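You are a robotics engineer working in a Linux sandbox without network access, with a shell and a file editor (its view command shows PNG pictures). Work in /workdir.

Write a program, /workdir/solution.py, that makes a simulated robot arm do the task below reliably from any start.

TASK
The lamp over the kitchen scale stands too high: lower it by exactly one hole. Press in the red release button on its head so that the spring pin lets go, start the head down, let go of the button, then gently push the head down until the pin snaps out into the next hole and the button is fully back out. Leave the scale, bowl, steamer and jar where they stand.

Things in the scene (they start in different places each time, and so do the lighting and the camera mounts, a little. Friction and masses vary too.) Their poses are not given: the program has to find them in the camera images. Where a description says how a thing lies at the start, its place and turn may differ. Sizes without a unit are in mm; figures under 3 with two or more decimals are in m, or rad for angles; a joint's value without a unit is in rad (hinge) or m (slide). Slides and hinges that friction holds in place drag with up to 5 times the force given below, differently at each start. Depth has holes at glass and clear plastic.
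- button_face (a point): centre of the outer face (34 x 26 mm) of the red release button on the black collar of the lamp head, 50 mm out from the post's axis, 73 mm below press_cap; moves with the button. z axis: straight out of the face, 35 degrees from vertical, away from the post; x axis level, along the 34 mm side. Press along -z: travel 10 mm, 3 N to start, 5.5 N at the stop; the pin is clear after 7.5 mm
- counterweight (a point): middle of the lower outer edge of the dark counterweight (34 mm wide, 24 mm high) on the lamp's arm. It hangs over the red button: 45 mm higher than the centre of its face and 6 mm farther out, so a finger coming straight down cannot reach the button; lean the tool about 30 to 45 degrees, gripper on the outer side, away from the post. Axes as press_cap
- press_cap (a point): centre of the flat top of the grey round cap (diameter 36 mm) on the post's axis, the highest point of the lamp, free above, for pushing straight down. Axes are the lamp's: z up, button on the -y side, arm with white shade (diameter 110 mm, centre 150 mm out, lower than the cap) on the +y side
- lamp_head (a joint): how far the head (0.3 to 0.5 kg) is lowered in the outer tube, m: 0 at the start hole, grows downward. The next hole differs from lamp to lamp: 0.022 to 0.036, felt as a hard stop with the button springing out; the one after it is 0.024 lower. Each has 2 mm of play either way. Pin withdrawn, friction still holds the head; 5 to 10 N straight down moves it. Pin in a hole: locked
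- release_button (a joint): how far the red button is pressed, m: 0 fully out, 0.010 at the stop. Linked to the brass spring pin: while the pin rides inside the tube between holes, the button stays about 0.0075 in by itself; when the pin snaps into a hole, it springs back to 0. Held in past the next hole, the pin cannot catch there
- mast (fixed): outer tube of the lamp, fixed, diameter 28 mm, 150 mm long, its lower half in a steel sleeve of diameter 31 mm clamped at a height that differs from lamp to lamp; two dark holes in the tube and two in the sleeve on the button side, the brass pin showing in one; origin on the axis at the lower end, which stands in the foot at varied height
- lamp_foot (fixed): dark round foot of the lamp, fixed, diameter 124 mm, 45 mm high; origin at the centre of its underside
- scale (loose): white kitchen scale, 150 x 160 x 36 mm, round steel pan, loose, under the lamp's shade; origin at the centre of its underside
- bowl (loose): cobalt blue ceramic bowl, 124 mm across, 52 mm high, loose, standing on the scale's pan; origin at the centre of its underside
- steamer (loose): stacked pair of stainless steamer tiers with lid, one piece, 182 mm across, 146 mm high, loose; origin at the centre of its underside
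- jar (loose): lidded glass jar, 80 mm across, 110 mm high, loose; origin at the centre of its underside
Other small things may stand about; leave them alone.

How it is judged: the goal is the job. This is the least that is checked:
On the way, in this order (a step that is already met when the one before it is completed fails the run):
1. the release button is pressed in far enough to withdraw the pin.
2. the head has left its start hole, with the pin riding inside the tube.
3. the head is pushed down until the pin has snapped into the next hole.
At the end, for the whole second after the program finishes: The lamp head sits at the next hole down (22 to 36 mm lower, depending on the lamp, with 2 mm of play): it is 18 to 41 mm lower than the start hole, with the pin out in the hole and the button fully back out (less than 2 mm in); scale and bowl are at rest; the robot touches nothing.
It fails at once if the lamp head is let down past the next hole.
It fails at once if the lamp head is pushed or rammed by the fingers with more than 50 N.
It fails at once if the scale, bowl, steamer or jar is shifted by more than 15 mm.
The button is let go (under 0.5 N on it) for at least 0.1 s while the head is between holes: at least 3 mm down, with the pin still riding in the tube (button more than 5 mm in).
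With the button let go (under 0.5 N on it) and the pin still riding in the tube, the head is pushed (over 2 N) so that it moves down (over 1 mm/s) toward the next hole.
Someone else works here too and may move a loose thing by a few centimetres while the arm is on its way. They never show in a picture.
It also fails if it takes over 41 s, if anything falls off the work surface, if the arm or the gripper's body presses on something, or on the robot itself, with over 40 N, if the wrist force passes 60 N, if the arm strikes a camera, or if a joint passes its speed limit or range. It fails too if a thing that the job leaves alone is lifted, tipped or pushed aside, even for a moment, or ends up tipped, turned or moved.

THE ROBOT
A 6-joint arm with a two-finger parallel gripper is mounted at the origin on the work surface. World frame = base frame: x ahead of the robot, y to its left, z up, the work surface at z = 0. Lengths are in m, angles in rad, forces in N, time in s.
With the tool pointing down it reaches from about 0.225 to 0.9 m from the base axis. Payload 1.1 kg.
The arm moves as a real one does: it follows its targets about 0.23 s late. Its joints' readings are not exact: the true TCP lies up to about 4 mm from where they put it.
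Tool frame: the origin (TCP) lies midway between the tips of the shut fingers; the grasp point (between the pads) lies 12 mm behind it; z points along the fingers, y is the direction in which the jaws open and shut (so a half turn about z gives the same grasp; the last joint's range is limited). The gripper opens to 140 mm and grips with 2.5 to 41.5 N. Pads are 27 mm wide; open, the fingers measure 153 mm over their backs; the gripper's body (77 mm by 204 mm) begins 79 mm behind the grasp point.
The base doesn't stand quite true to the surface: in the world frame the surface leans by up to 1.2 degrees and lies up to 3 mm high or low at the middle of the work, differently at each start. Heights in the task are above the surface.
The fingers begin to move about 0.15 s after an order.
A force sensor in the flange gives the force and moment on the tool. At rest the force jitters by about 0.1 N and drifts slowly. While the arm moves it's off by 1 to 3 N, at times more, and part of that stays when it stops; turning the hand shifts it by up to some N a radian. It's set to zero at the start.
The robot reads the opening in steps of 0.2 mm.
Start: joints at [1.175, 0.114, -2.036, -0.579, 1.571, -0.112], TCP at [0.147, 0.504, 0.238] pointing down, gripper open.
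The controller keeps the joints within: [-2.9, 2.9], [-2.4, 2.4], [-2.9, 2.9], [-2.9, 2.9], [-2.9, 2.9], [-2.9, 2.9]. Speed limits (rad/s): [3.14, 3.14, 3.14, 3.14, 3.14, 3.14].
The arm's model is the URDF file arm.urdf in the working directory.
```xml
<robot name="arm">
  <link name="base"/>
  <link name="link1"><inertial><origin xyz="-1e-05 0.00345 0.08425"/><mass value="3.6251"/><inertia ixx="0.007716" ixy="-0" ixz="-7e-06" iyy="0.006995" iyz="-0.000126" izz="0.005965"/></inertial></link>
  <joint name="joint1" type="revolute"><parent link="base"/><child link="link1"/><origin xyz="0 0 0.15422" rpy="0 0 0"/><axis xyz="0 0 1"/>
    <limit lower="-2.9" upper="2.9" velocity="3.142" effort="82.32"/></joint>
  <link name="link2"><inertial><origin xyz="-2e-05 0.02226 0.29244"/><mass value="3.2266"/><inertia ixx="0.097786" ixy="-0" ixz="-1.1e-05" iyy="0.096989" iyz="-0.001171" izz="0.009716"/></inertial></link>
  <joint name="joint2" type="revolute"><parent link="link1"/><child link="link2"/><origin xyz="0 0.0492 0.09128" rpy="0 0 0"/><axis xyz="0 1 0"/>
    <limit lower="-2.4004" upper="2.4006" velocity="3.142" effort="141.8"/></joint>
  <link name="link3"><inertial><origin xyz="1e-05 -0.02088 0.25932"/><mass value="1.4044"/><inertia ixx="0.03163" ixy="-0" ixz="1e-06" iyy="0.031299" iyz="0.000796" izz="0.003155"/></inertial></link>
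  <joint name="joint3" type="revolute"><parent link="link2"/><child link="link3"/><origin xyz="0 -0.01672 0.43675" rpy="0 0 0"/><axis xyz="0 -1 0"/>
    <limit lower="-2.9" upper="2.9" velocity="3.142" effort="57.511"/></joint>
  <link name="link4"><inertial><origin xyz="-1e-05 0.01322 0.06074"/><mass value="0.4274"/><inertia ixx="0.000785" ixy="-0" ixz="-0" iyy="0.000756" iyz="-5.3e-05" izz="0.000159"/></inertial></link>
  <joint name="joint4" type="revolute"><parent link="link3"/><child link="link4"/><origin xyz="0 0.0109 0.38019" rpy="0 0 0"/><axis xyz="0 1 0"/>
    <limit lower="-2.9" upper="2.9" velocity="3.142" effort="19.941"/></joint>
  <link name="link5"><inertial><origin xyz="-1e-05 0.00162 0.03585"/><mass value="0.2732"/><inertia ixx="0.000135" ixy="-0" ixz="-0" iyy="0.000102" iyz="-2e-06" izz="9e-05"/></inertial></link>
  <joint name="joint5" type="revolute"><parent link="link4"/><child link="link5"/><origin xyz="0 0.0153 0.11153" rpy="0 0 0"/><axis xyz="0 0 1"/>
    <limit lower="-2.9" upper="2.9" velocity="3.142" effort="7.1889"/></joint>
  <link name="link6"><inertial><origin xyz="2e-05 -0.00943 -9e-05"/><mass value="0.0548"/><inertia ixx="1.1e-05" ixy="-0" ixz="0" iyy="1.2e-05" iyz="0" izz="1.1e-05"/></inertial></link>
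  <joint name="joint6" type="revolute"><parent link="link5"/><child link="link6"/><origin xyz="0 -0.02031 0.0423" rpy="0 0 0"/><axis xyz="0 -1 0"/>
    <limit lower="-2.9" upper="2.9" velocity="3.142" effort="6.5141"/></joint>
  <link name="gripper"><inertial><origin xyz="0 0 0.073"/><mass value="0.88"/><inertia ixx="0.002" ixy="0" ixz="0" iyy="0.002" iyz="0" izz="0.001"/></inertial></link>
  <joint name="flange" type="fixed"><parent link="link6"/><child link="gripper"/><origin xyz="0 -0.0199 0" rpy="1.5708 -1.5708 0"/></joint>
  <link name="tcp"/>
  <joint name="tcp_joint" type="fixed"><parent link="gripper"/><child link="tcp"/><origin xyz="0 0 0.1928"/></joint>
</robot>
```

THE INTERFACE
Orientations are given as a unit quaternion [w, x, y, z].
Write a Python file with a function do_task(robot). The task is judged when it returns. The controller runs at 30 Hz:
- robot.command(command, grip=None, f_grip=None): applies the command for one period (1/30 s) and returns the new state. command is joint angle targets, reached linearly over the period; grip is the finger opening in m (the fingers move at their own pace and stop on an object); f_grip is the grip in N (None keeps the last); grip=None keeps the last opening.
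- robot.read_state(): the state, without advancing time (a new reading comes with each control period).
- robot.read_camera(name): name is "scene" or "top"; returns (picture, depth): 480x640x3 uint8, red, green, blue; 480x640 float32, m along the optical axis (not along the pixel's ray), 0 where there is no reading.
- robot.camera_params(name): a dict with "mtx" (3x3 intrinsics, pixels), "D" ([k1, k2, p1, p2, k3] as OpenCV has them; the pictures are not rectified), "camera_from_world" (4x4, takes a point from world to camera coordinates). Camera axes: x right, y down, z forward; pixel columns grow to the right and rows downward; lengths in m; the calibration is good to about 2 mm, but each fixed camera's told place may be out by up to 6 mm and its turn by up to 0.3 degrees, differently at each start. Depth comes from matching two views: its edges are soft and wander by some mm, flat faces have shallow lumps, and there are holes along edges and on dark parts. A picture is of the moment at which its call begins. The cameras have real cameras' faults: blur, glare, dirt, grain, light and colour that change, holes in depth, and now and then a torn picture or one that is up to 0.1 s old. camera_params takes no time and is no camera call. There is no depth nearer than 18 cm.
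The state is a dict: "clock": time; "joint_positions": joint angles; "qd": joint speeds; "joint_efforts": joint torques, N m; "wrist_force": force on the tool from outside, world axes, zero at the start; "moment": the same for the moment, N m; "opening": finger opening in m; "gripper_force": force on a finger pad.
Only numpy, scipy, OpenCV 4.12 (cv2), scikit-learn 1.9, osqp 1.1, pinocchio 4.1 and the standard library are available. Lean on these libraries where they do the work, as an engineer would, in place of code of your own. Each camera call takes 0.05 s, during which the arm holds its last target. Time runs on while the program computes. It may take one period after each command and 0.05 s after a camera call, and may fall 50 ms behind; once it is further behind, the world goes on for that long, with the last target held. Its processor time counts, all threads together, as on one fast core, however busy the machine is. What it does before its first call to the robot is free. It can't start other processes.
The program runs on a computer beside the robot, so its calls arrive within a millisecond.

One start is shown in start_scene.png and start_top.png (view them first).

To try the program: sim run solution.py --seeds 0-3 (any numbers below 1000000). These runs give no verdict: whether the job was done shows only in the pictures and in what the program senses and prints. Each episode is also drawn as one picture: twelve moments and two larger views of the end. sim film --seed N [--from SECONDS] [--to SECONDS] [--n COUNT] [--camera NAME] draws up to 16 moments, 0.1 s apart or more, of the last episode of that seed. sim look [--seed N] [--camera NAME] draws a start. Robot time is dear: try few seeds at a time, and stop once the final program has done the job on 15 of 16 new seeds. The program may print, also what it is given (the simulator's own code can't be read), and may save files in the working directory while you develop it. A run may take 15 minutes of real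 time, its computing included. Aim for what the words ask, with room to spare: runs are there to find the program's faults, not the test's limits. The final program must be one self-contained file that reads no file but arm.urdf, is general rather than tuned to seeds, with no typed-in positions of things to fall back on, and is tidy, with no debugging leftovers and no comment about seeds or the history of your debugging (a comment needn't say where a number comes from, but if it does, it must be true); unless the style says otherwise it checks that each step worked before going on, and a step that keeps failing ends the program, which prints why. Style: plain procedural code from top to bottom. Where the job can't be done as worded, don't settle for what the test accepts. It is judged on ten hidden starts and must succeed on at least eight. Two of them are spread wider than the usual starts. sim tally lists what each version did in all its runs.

View /workdir/start_scene.png

View /workdir/start_top.png

```bash
cd /workdir; ls -la; sim --help; cat arm.urdf | head -50; nproc
```

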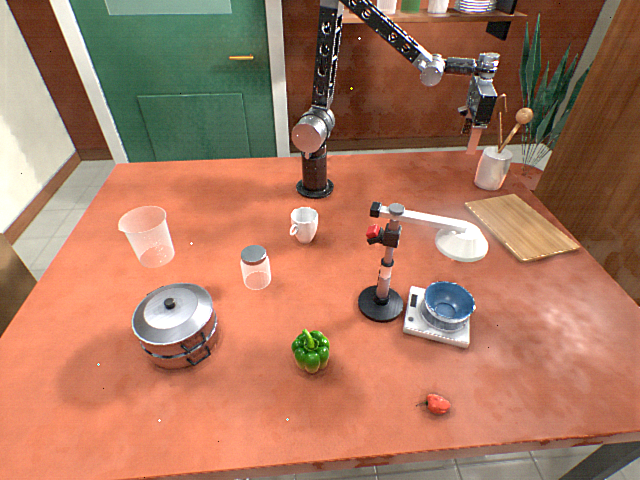

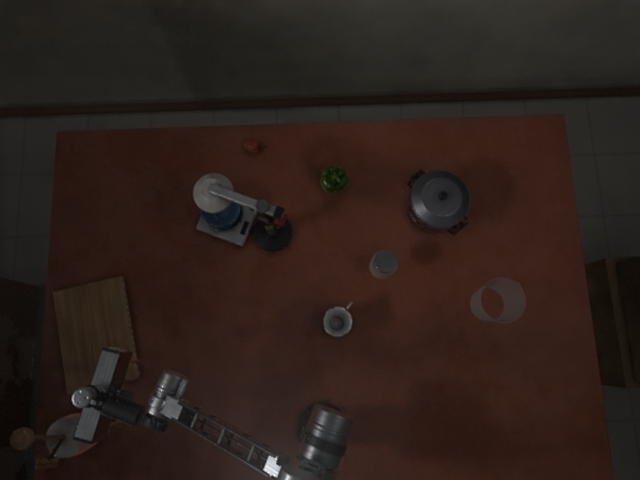

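```text
total 852
drwxr-xr-x  3 agent agent   4096 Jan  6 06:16 .
drwxr-xr-x 23 root  root    4096 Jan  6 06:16 ..
-rw-r--r--  1 agent agent   3032 Jan  1  1970 arm.urdf
drwxr-xr-x  2 agent agent   4096 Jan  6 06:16 pics
-rw-r--r--  1 agent agent 547288 Jan  1  1970 start_scene.png
-rw-r--r--  1 agent agent 303569 Jan  1  1970 start_top.png
usage: sim [-h] {run,look,film,tally} ...

positional arguments:
  {run,look,film,tally}

options:
  -h, --help            show this help message and exit
<robot name="arm">
  <link name="base"/>
  <link name="link1"><inertial><origin xyz="-1e-05 0.00345 0.08425"/><mass value="3.6251"/><inertia ixx="0.007716" ixy="-0" ixz="-7e-06" iyy="0.006995" iyz="-0.000126" izz="0.005965"/></inertial></link>
  <joint name="joint1" type="revolute"><parent link="base"/><child link="link1"/><origin xyz="0 0 0.15422" rpy="0 0 0"/><axis xyz="0 0 1"/>
    <limit lower="-2.9" upper="2.9" velocity="3.142" effort="82.32"/></joint>
  <link name="link2"><inertial><origin xyz="-2e-05 0.02226 0.29244"/><mass value="3.2266"/><inertia ixx="0.097786" ixy="-0" ixz="-1.1e-05" iyy="0.096989" iyz="-0.001171" izz="0.009716"/></inertial></link>
  <joint name="joint2" type="revolute"><parent link="link1"/><child link="link2"/><origin xyz="0 0.0492 0.09128" rpy="0 0 0"/><axis xyz="0 1 0"/>
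    <limit lower="-2.4004" upper="2.4006" velocity="3.142" effort="141.8"/></joint>
  <link name="link3"><inertial><origin xyz="1e-05 -0.02088 0.25932"/><mass value="1.4044"/><inertia ixx="0.03163" ixy="-0" ixz="1e-06" iyy="0.031299" iyz="0.000796" izz="0.003155"/></inertial></link>
  <joint name="joint3" type="revolute"><parent link="link2"/><child link="link3"/><origin xyz="0 -0.01672 0.43675" rpy="0 0 0"/><axis xyz="0 -1 0"/>
    <limit lower="-2.9" upper="2.9" velocity="3.142" effort="57.511"/></joint>
  <link name="link4"><inertial><origin xyz="-1e-05 0.01322 0.06074"/><mass value="0.4274"/><inertia ixx="0.000785" ixy="-0" ixz="-0" iyy="0.000756" iyz="-5.3e-05" izz="0.000159"/></inertial></link>
  <joint name="joint4" type="revolute"><parent link="link3"/><child link="link4"/><origin xyz="0 0.0109 0.38019" rpy="0 0 0"/><axis xyz="0 1 0"/>
    <limit lower="-2.9" upper="2.9" velocity="3.142" effort="19.941"/></joint>
  <link name="link5"><inertial><origin xyz="-1e-05 0.00162 0.03585"/><mass value="0.2732"/><inertia ixx="0.000135" ixy="-0" ixz="-0" iyy="0.000102" iyz="-2e-06" izz="9e-05"/></inertial></link>
  <joint name="joint5" type="revolute"><parent link="link4"/><child link="link5"/><origin xyz="0 0.0153 0.11153" rpy="0 0 0"/><axis xyz="0 0 1"/>
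    <limit lower="-2.9" upper="2.9" velocity="3.142" effort="7.1889"/></joint>
  <link name="link6"><inertial><origin xyz="2e-05 -0.00943 -9e-05"/><mass value="0.0548"/><inertia ixx="1.1e-05" ixy="-0" ixz="0" iyy="1.2e-05" iyz="0" izz="1.1e-05"/></inertial></link>
  <joint name="joint6" type="revolute"><parent link="link5"/><child link="link6"/><origin xyz="0 -0.02031 0.0423" rpy="0 0 0"/><axis xyz="0 -1 0"/>
    <limit lower="-2.9" upper="2.9" velocity="3.142" effort="6.5141"/></joint>
  <link name="gripper"><inertial><origin xyz="0 0 0.073"/><mass value="0.88"/><inertia ixx="0.002" ixy="0" ixz="0" iyy="0.002" iyz="0" izz="0.001"/></inertial></link>
  <joint name="flange" type="fixed"><parent link="link6"/><child link="gripper"/><origin xyz="0 -0.0199 0" rpy="1.5708 -1.5708 0"/></joint>
  <link name="tcp"/>
  <joint name="tcp_joint" type="fixed"><parent link="gripper"/><child link="tcp"/><origin xyz="0 0 0.1928"/></joint>
</robot>4
```

```bash
cd /workdir; ls pics; for c in run look film tally; do sim $c --help; done
mkdir -p data
cat > grab.py <<'E'
import numpy as np, pickle, os, time
def do_task(robot):
    out={'state':robot.read_state()}
    for n in ('scene','top'):
        out[n+'_p']=robot.camera_params(n); out[n]=[]
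    for i in range(5):
        for n in ('scene','top'):
            out[n].append(robot.read_camera(n))
    k=int(time.time()*1000)%10**9
    f='data/g%d_%d.pkl'%(k,os.getpid())
    pickle.dump(out,open(f,'wb'))
    print(f,out['state'],out['scene_p'],out['top_p'])
E
time sim run grab.py --seeds 0-1; ls data pics
```

```text
usage: sim run [-h] [--seeds SEEDS] [--film] program

positional arguments:
  program

options:
  -h, --help     show this help message and exit
  --seeds SEEDS
  --film
usage: sim look [-h] [--seed SEED] [--camera CAMERA]

options:
  -h, --help       show this help message and exit
  --seed SEED
  --camera CAMERA
usage: sim film [-h] [--seed SEED] [--from START] [--to STOP] [--n N]
                [--camera CAMERA]

options:
  -h, --help       show this help message and exit
  --seed SEED
  --from START
  --to STOP
  --n N
  --camera CAMERA
usage: sim tally [-h] [program]

positional arguments:
  program

options:
  -h, --help  show this help message and exit
seed 0: ran (1.8 s)
  peaks (forces smoothed over 0.04 s; joint_speed as a share of its limit): {'wrist_N': 0.04, 'joint_speed': 0.0}
  printed:
    data/g216251039_945.pkl {'clock': 0.0, 'joint_positions': array([ 1.1749973 ,  0.11448184, -2.03572399, -0.5777576 ,  1.57080818,
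           -0.11201112]), 'qd': array([ 0.00097155, -0.00065721, -0.00249516, -0.00101476, -0.00195135,
           -0.00027808]), 'joint_efforts': array([-1.50558284e-02, -1.28932317e+01,  1.10547583e+01, -2.15203903e+00,
           -1.34140996e-02,  6.59163244e-03]), 'wrist_force': array([0., 0., 0.]), 'moment': array([-6.76560274e-05, -9.51941920e-04,  5.75839567e-04]), 'gripper_force': 0.0, 'opening': 0.139684} {'mtx': array([[367.68,   0.  , 319.5 ],
           [  0.  , 367.68, 239.5 ],
           [  0.  ,   0.  ,   1.  ]]), 'D': array([0., 0., 0., 0., 0.]), 'camera_from_world': array([[ 0.12046436,  0.9925782 ,  0.01663898, -0.0593642 ],
           [ 0.65196751, -0.06646424, -0.75532832, -0.18590247],
           [-0.74861653,  0.10183822, -0.65513531,  1.47105753],
           [ 0.        ,  0.        ,  0.        ,  1.        ]])} {'mtx': array([[534.63,   0.  , 319.5 ],
           [  0.  , 534.63, 239.5 ],
           [  0.  ,   0.  ,   1.  ]]), 'D': array([0., 0., 0., 0., 0.]), 'camera_from_world': array([[-0.02096137, -0.99969145, -0.01332785, -0.00784737],
           [-0.97665963,  0.02332512, -0.21352263,  0.56338317],
           [ 0.21376762,  0.00854105, -0.9768472 ,  1.56892686],
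           [ 0.        ,  0.        ,  0.        ,  1.        ]])}
seed 1: ran (1.8 s)
  peaks (forces smoothed over 0.04 s; joint_speed as a share of its limit): {'wrist_N': 0.01, 'joint_speed': 0.0}
  printed:
    data/g216250860_946.pkl {'clock': 0.0, 'joint_positions': array([ 1.175014  ,  0.11447069, -2.03698307, -0.5777627 ,  1.57081672,
           -0.11199731]), 'qd': array([-0.00061423,  0.00037703, -0.0020887 , -0.00040457,  0.00243171,
            0.00189141]), 'joint_efforts': array([-2.05838011e-01, -1.26261273e+01,  1.02545340e+01, -2.16195857e+00,
           -4.31909824e-03,  1.52709034e-02]), 'wrist_force': array([0., 0., 0.]), 'moment': array([0.01103355, 0.00735527, 0.00415756]), 'gripper_force': 0.0, 'opening': 0.139684} {'mtx': array([[367.68,   0.  , 319.5 ],
           [  0.  , 367.68, 239.5 ],
           [  0.  ,   0.  ,   1.  ]]), 'D': array([0., 0., 0., 0., 0.]), 'camera_from_world': array([[ 0.1597099 ,  0.98716062,  0.00257914, -0.08552995],
           [ 0.61292988, -0.09711545, -0.78414638, -0.16761765],
           [-0.77382796,  0.12681677, -0.62057054,  1.45902524],
           [ 0.        ,  0.        ,  0.        ,  1.        ]])} {'mtx': array([[534.63,   0.  , 319.5 ],
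           [  0.  , 534.63, 239.5 ],
           [  0.  ,   0.  ,   1.  ]]), 'D': array([0., 0., 0., 0., 0.]), 'camera_from_world': array([[-3.56346344e-02, -9.99341936e-01, -6.77255133e-03,
             1.54252979e-02],
           [-9.78593527e-01,  3.62676843e-02, -2.02581748e-01,
             5.58541787e-01],
           [ 2.02694061e-01, -5.91351621e-04, -9.79241935e-01,
             1.59687741e+00],
           [ 0.00000000e+00,  0.00000000e+00,  0.00000000e+00,
             1.00000000e+00]])}
2 run
data:
g216250860_946.pkl
g216251039_945.pkl

pics:

real	0m15.322s
user	0m0.044s
sys	0m0.029s
```

```bash
cd /workdir; mv data/g216251039_945.pkl data/s0.pkl; mv data/g216250860_946.pkl data/s1.pkl
sed -i "s/print(f,.*/print(f)/" grab.py
sim run grab.py --seeds 2-11 > o.txt; python3 - <<'E'
import re,os
t=open('o.txt').read()
for s,f in re.findall(r'seed (\d+):.*?(data/g\S+)',t,re.S): os.rename(f,f'data/s{s}.pkl')
import pickle,cv2,numpy as np
for n in('scene','top'):
    ims=[pickle.load(open(f'data/s{s}.pkl','rb'))[n][0][0][...,::-1] for s in range(12)]
    cv2.imwrite(f'pics/all_{n}.png',np.vstack([np.hstack(ims[i:i+3]) for i in range(0,12,3)]))
E
ls data pics
```

View /workdir/pics/all_scene.png

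View /workdir/pics/all_top.png

```text
data:
s0.pkl
s1.pkl
s10.pkl
s11.pkl
s2.pkl
s3.pkl
s4.pkl
s5.pkl
s6.pkl
s7.pkl
s8.pkl
s9.pkl

pics:
all_scene.png
all_top.png
```

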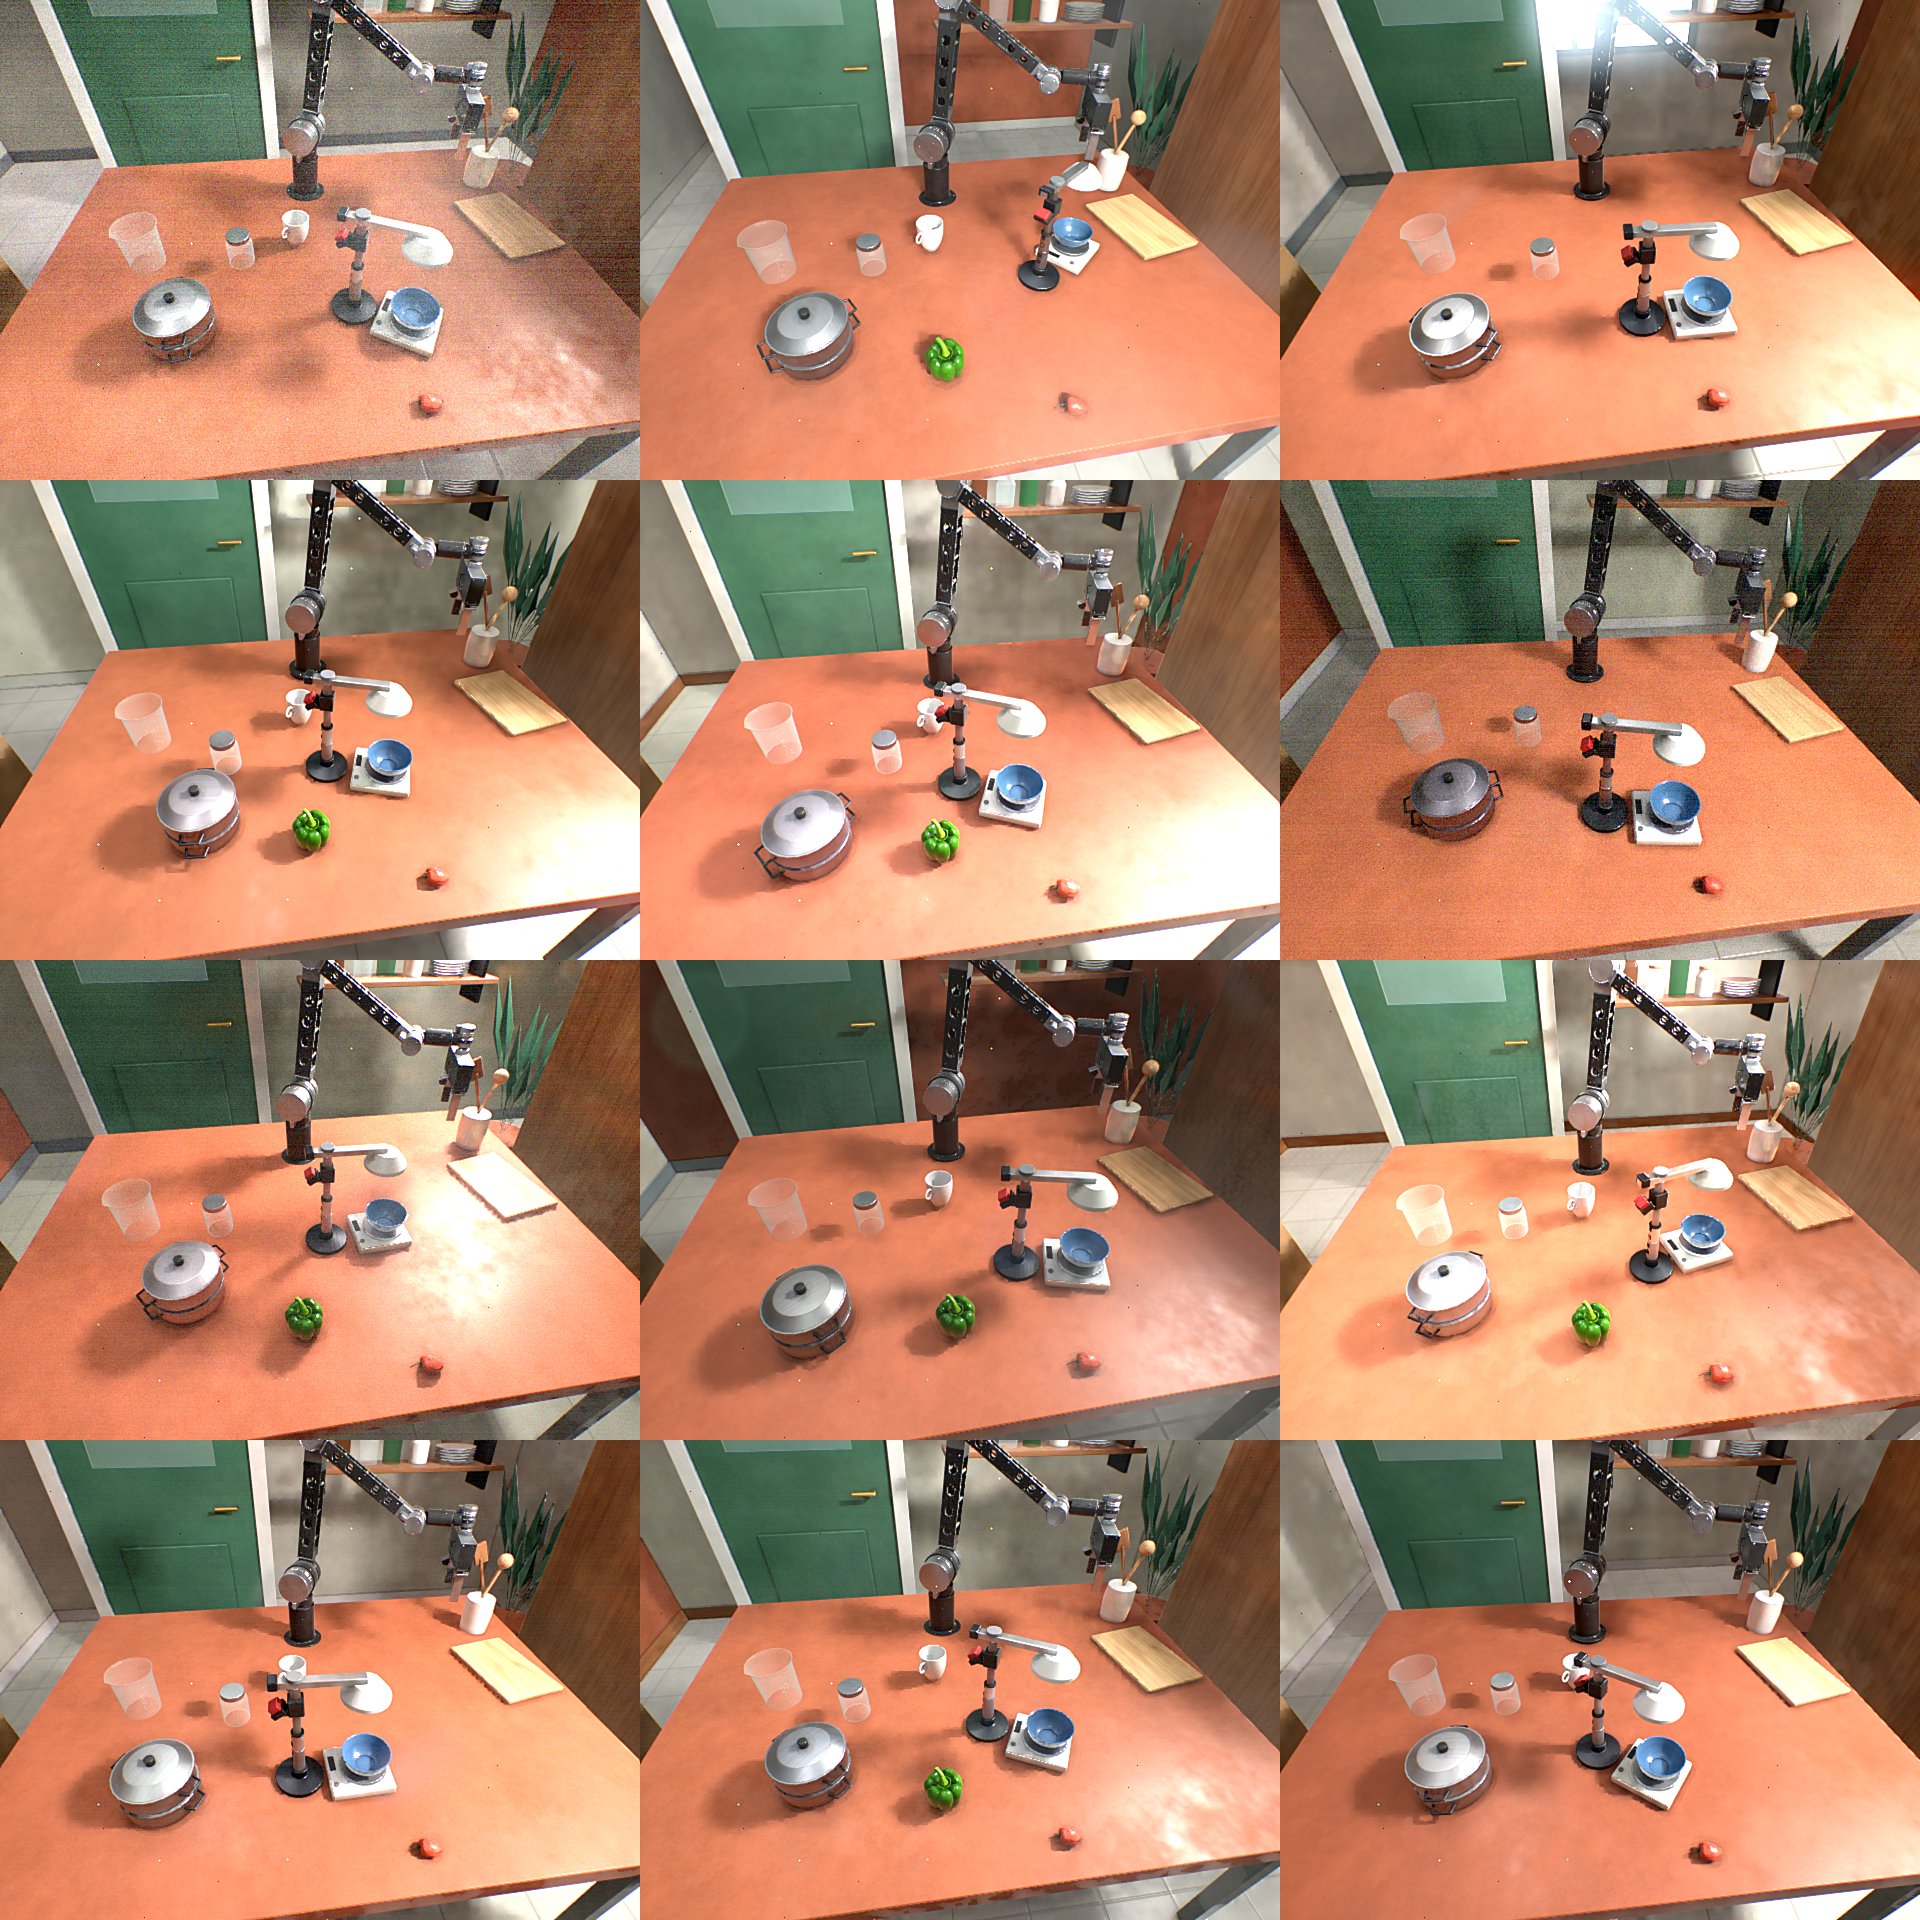

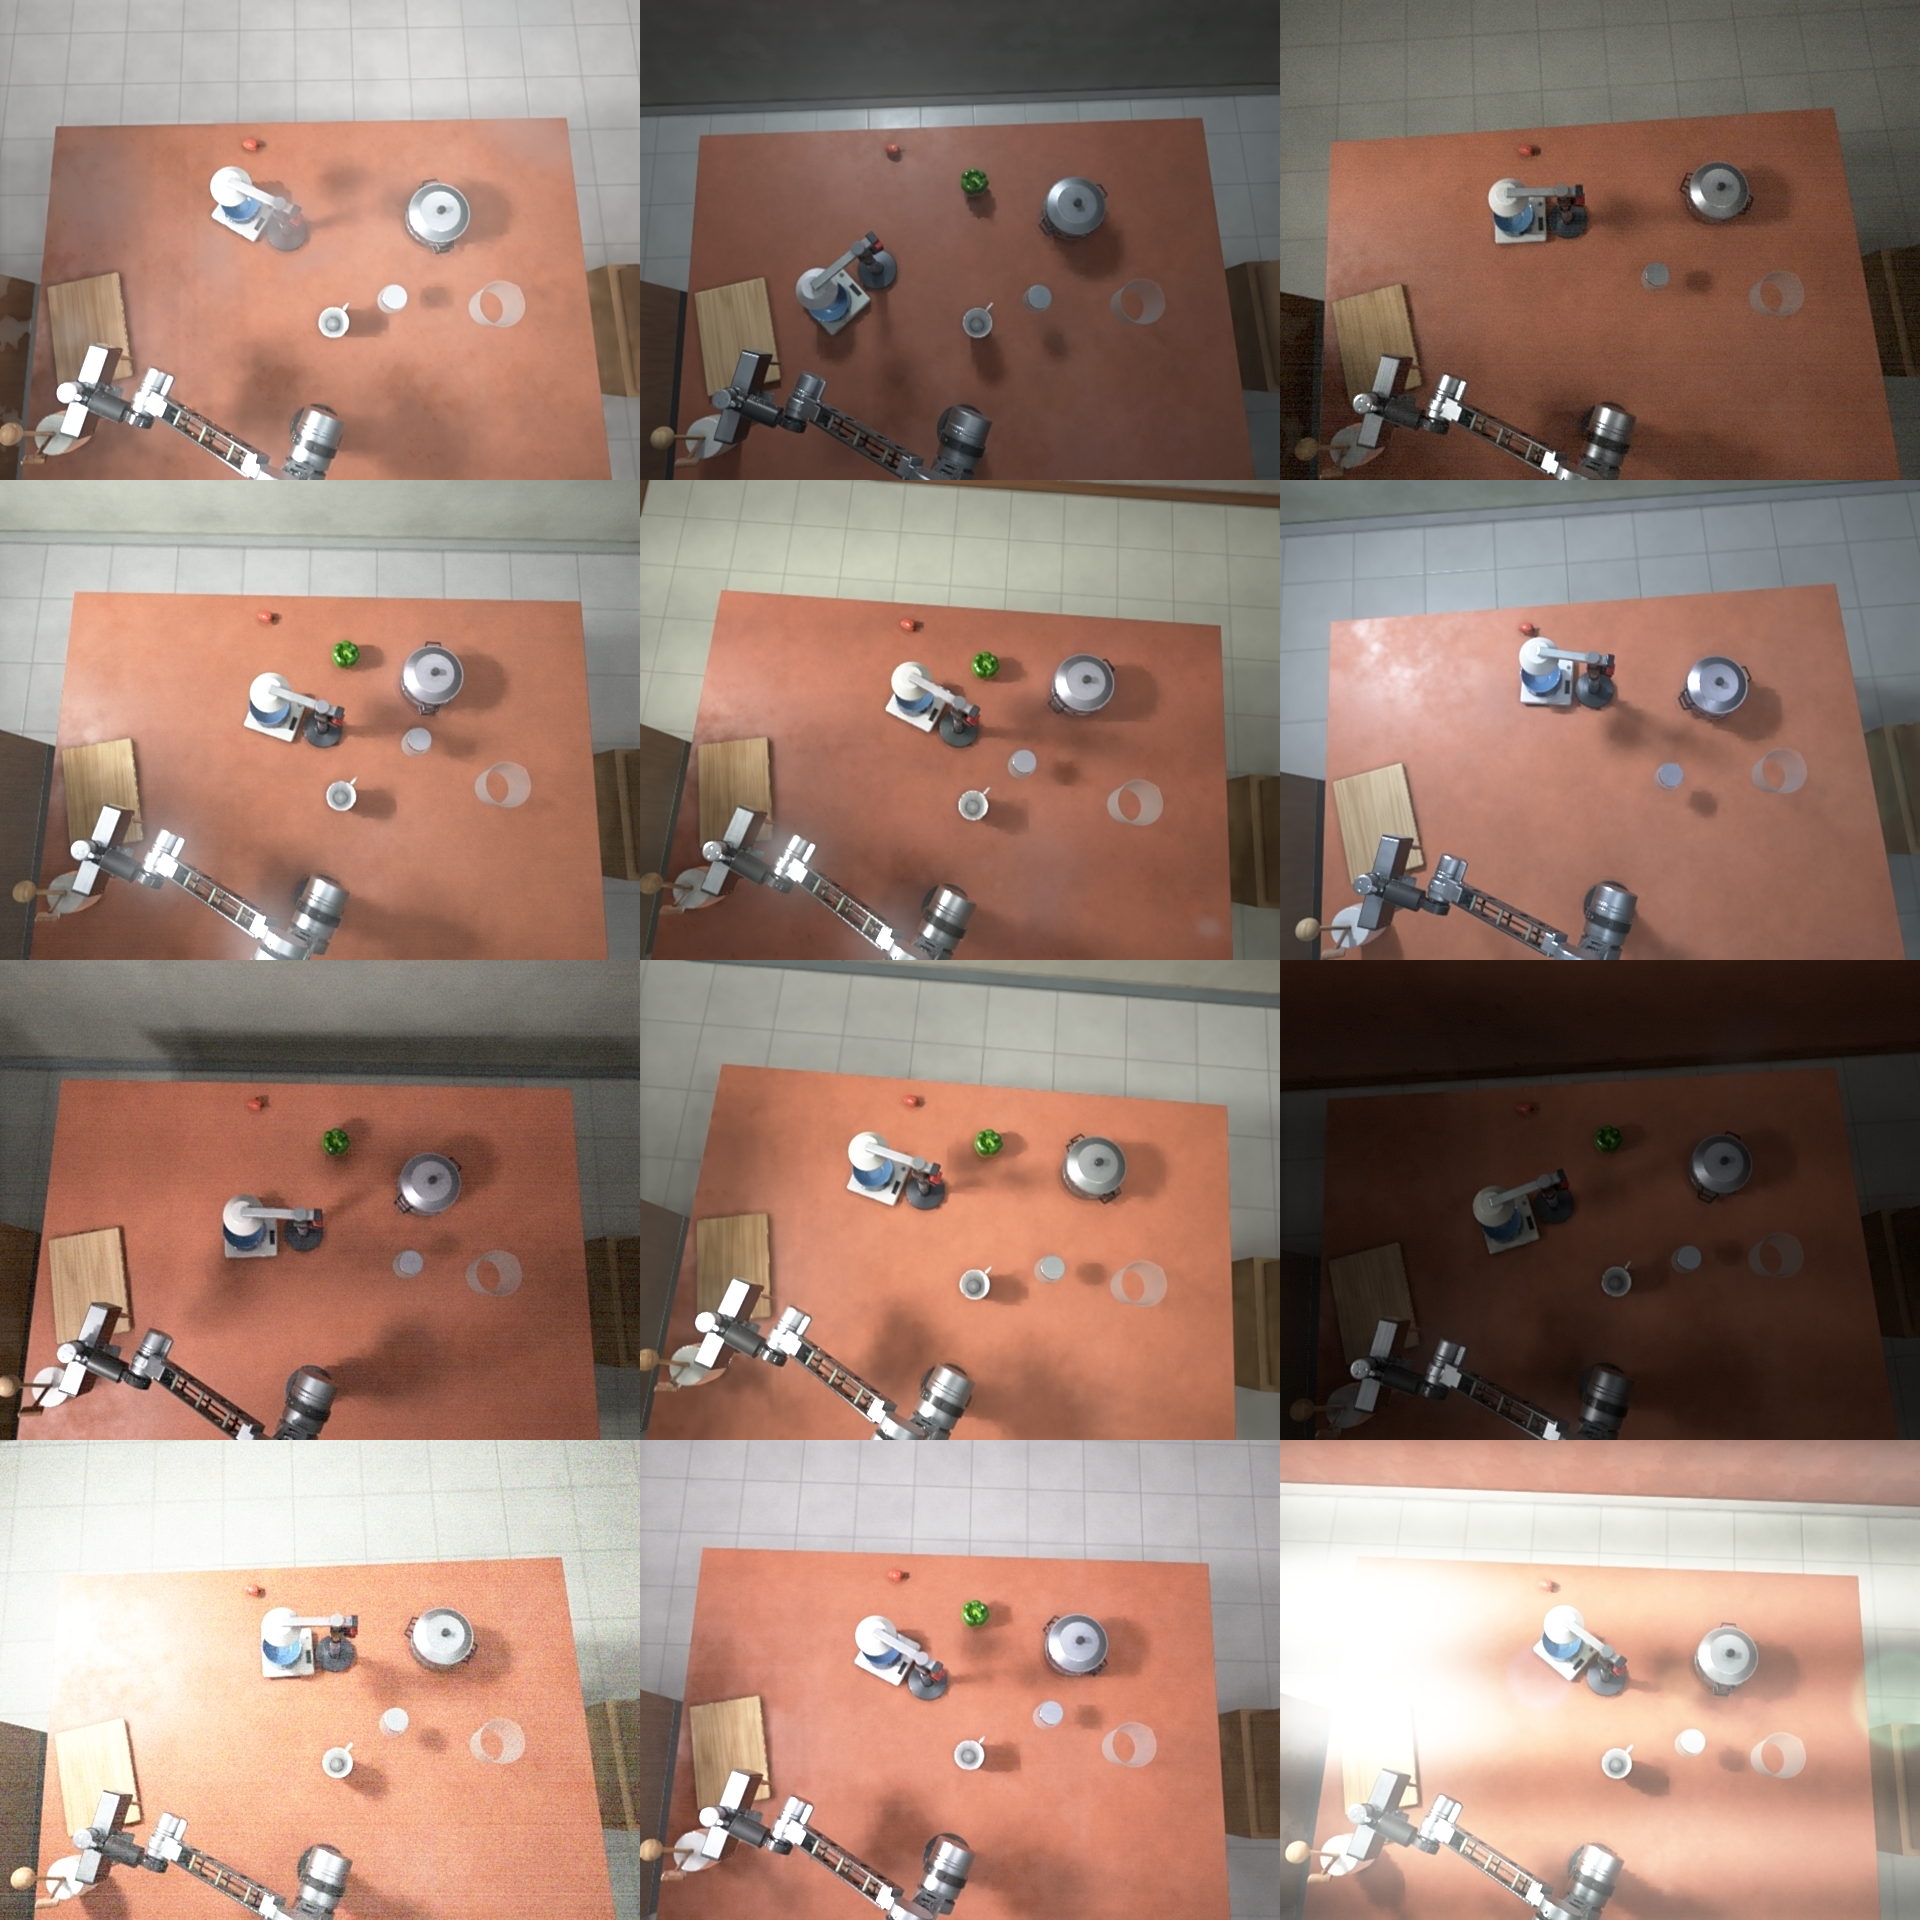

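```bash
cd /workdir; python3 -c "import matplotlib; print(matplotlib.__version__)"; cat > util.py <<'E'
import pickle,cv2,numpy as np,warnings
warnings.simplefilter('ignore')
def load(s): return pickle.load(open(f'data/s{s}.pkl','rb'))
def med(d,n):
    D=np.array([x[1] for x in d[n]]); D[D==0]=np.nan
    return np.nanmedian(D,0), np.median([x[0] for x in d[n]],0).astype(np.uint8)
def cloud(D,p):
    K=p['mtx'];v,u=np.mgrid[:480,:640]
    P=np.stack([(u-K[0,2])/K[0,0]*D,(v-K[1,2])/K[1,1]*D,D],-1)
    T=np.linalg.inv(p['camera_from_world'])
    return P@T[:3,:3].T+T[:3,3]
E
cat > v1.py <<'E'
from util import *
rows=[]
for s,cs,ct in [(0,(385,260),(260,205)),(1,(420,225),(210,270)),(4,(345,255),(300,220))]:
    d=load(s);r=[]
    for n,c in(('scene',cs),('top',ct)):
        D,I=med(d,n);P=cloud(D,d[n+'_p'])
        sl=np.s_[c[1]-70:c[1]+70,c[0]-70:c[0]+70] if n=='scene' else np.s_[c[1]-50:c[1]+50,c[0]-50:c[0]+50]
        z=P[...,2][sl];C=cv2.applyColorMap(np.clip(np.nan_to_num(z)/.4*255,0,255).astype(np.uint8),cv2.COLORMAP_TURBO);C[np.isnan(z)]=0
        r+=[cv2.resize(I[sl][...,::-1],(490,490),interpolation=cv2.INTER_CUBIC),cv2.resize(C,(490,490),interpolation=0)]
    rows.append(np.hstack(r))
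cv2.imwrite('pics/a.png',np.vstack(rows))
E
python3 v1.py
```

View /workdir/pics/a.png

```text
Traceback (most recent call last):
  File "<string>", line 1, in <module>
    import matplotlib; print(matplotlib.__version__)
    ^^^^^^^^^^^^^^^^^
ModuleNotFoundError: No module named 'matplotlib'
```

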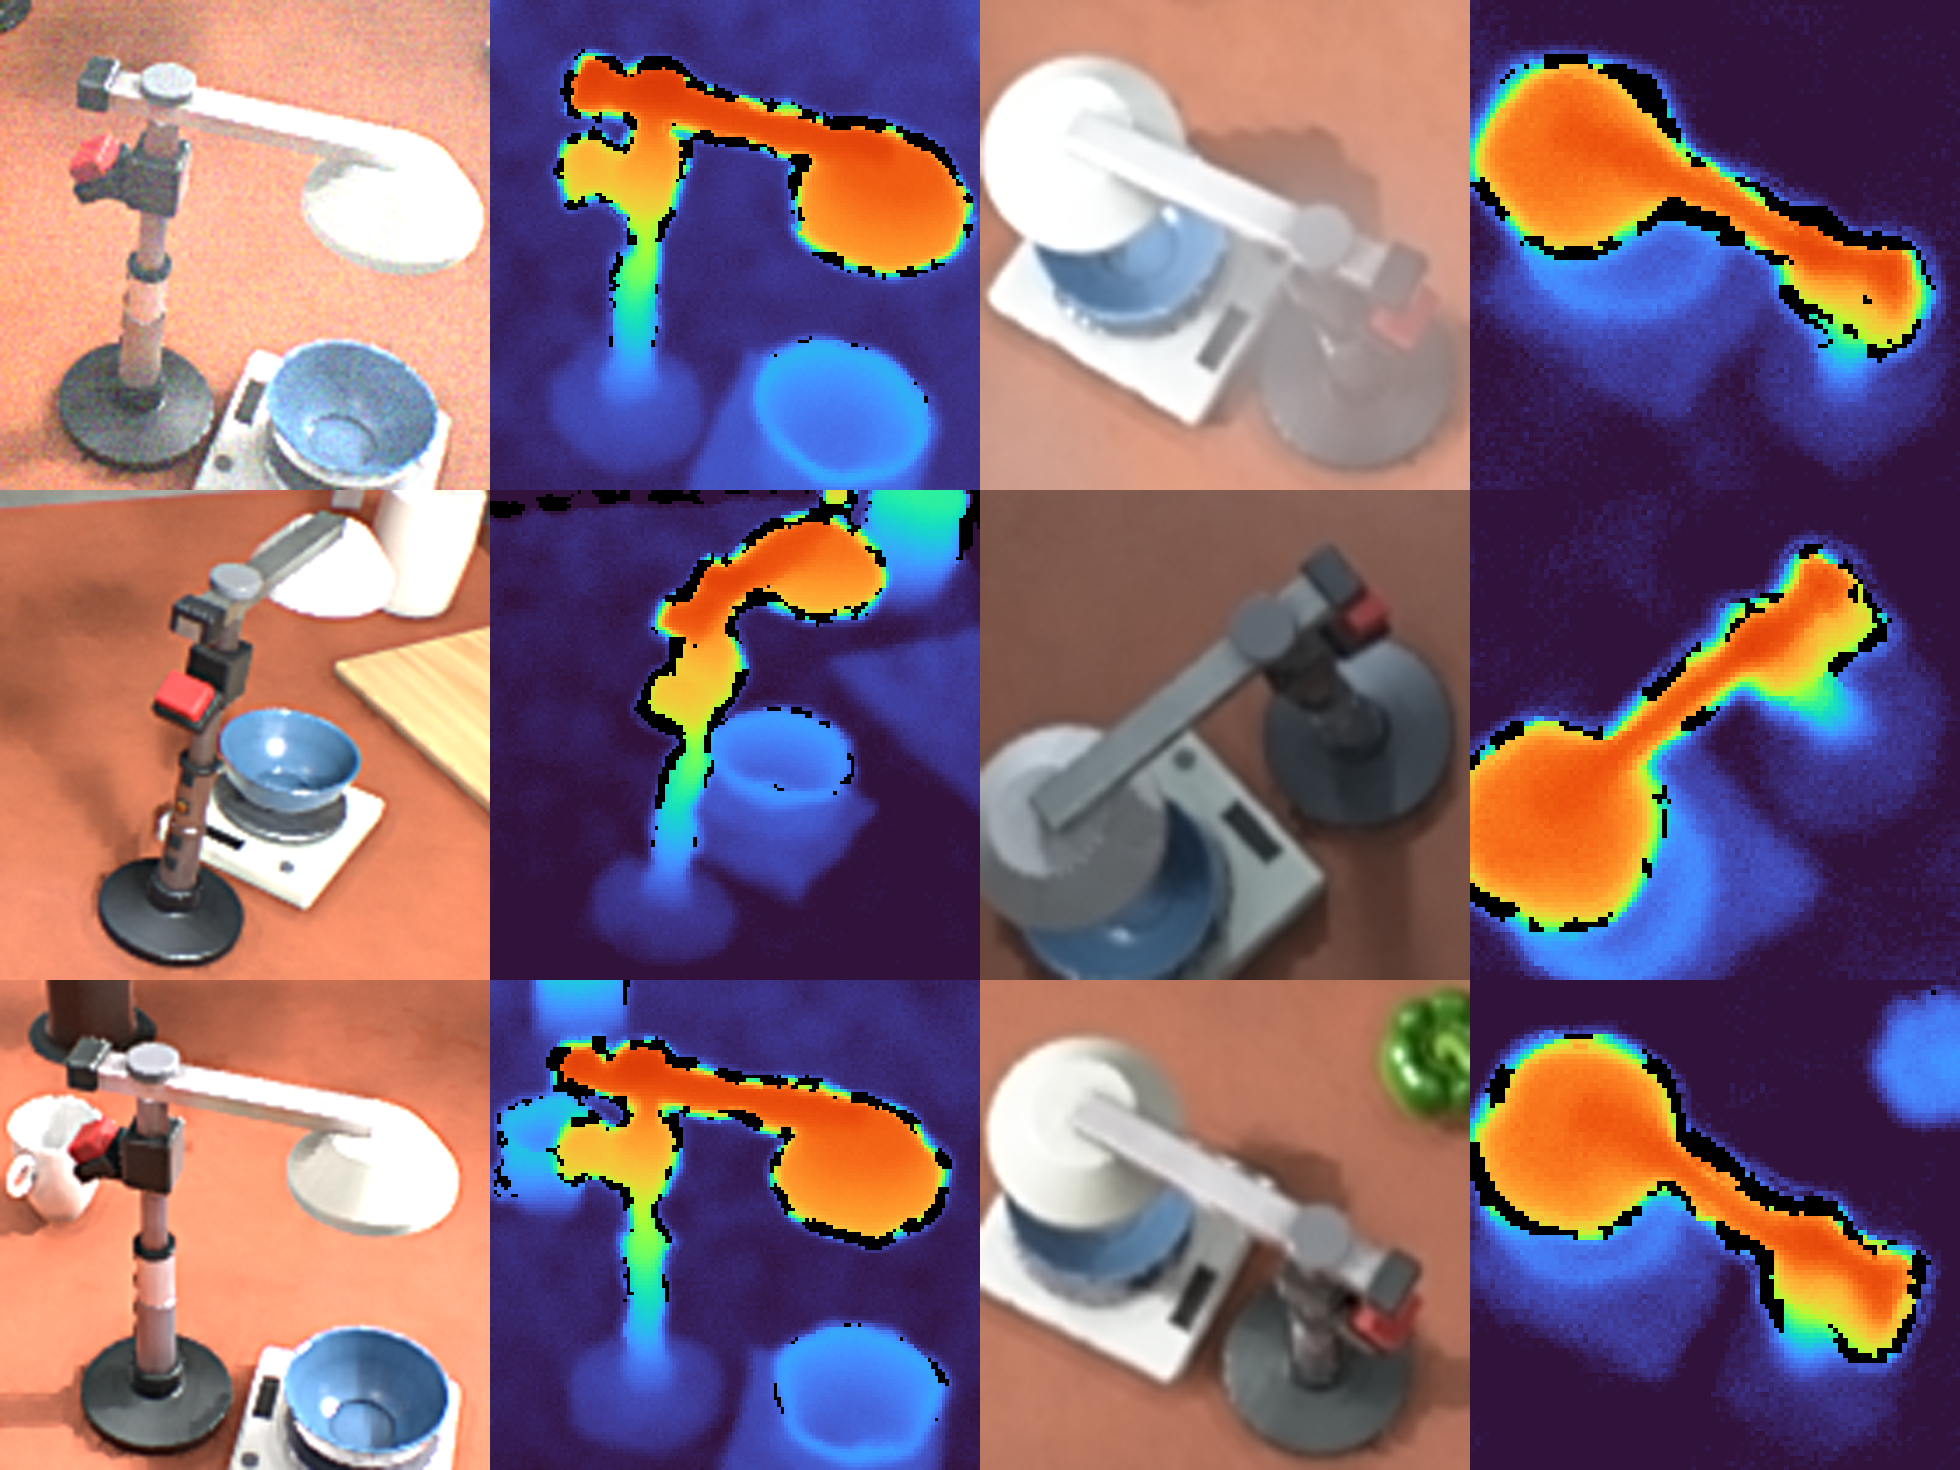

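```bash
cd /workdir; cat > v2.py <<'E'
from util import *
from sklearn.cluster import DBSCAN
def clean(D):
    Z=np.nan_to_num(D).astype(np.float32);k=np.ones((3,3),np.uint8)
    ok=(cv2.dilate(Z,k)-cv2.erode(Z,k)<0.02)&(Z>0)
    return ok
def plane(P):
    P=P[(abs(P[:,2])<.04)&(P[:,0]>.2)&(P[:,0]<.85)&(abs(P[:,1])<.5)]
    A=np.c_[P[:,:2],np.ones(len(P))];m=np.ones(len(P),bool)
    for t in(.015,.008,.005,.005):
        c=np.linalg.lstsq(A[m],P[m,2],rcond=None)[0];m=abs(A@c-P[:,2])<t
    return c
rows=[]
for s in range(12):
    d=load(s);out={}
    for n in('scene','top'):
        D,I=med(d,n);P=cloud(D,d[n+'_p']);ok=clean(D)
        c=plane(P[ok]);Q=P[ok];col=I[ok]
        m=(Q[:,2]>.1)&(Q[:,2]<.5)&(Q[:,0]>.33)&(Q[:,0]<.95)&(Q[:,1]>-.1)&(Q[:,1]<.5)
        out[n]=Q[m],col[m]
        print(s,n,np.round(c[:2]*57.3,2),round(1e3*c@[.6,.1,1],1),np.percentile(Q[m,2],99.5).round(3),m.sum())
    Q=out['top'][0];Q=Q[Q[:,2]>np.percentile(Q[:,2],99)-.06]
    mu=Q.mean(0);u=np.linalg.svd(Q[:,:2]-mu[:2],full_matrices=False)[2][0];u*=np.sign(u[1])
    R=np.array([[u[1],-u[0],0],[u[0],u[1],0],[0,0,1]])
    im=np.full((600,660,3),(60,90,60),np.uint8)
    for n,cc in(('scene',(0,255,255)),('top',(255,120,0))):
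        L=(out[n][0]-mu)@R.T*2000
        for p in L:
            cv2.circle(im,(int(p[1]+420),int(70-p[2])),1,cc,-1)
            if p[2]>-200:cv2.circle(im,(int(p[1]+420),int(470+p[0])),1,cc,-1)
    rows.append(im)
cv2.imwrite('pics/a.png',np.vstack([np.hstack(rows[i:i+3]) for i in(0,3,6)]))
E
python3 v2.py; sim look --seed 1 --camera xx
```

View /workdir/pics/a.png

```text
0 scene [-0.28  0.85] 12.8 0.342 2165
0 top [-0.07  0.66] -0.2 0.332 903
1 scene [-1.01  0.04] -2.7 0.335 978
1 top [-0.99  0.24] -3.0 0.335 1066
2 scene [0.13 1.03] -2.1 0.319 2147
2 top [0.31 0.8 ] 7.4 0.33 965
3 scene [1.22 0.21] -1.0 0.324 1690
3 top [1.03 0.13] -6.2 0.321 1001
4 scene [-0.94 -0.24] 4.6 0.341 1956
4 top [-0.67 -0.16] -4.0 0.331 1029
5 scene [-0.21  0.8 ] 3.8 0.329 2530
5 top [-0.11  1.03] -0.3 0.321 966
6 scene [-0.78  0.26] 4.8 0.337 1465
6 top [-0.8   0.01] 2.8 0.335 1078
7 scene [0.4  0.98] 7.2 0.324 2136
7 top [0.84 0.93] 6.2 0.322 955
8 scene [-0.24 -0.26] -2.4 0.327 1480
8 top [-0.43 -0.2 ] 4.8 0.332 1157
9 scene [-0.71 -0.19] -0.3 0.334 2325
9 top [-0.8  -0.52] 2.5 0.339 921
10 scene [-0.69  0.57] -0.0 0.332 1946
10 top [-0.81  0.74] -0.2 0.333 858
11 scene [ 0.32 -0.44] -6.9 0.314 2242
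11 top [ 0.25 -0.47] -1.4 0.317 885
refused: cameras: scene, top
```

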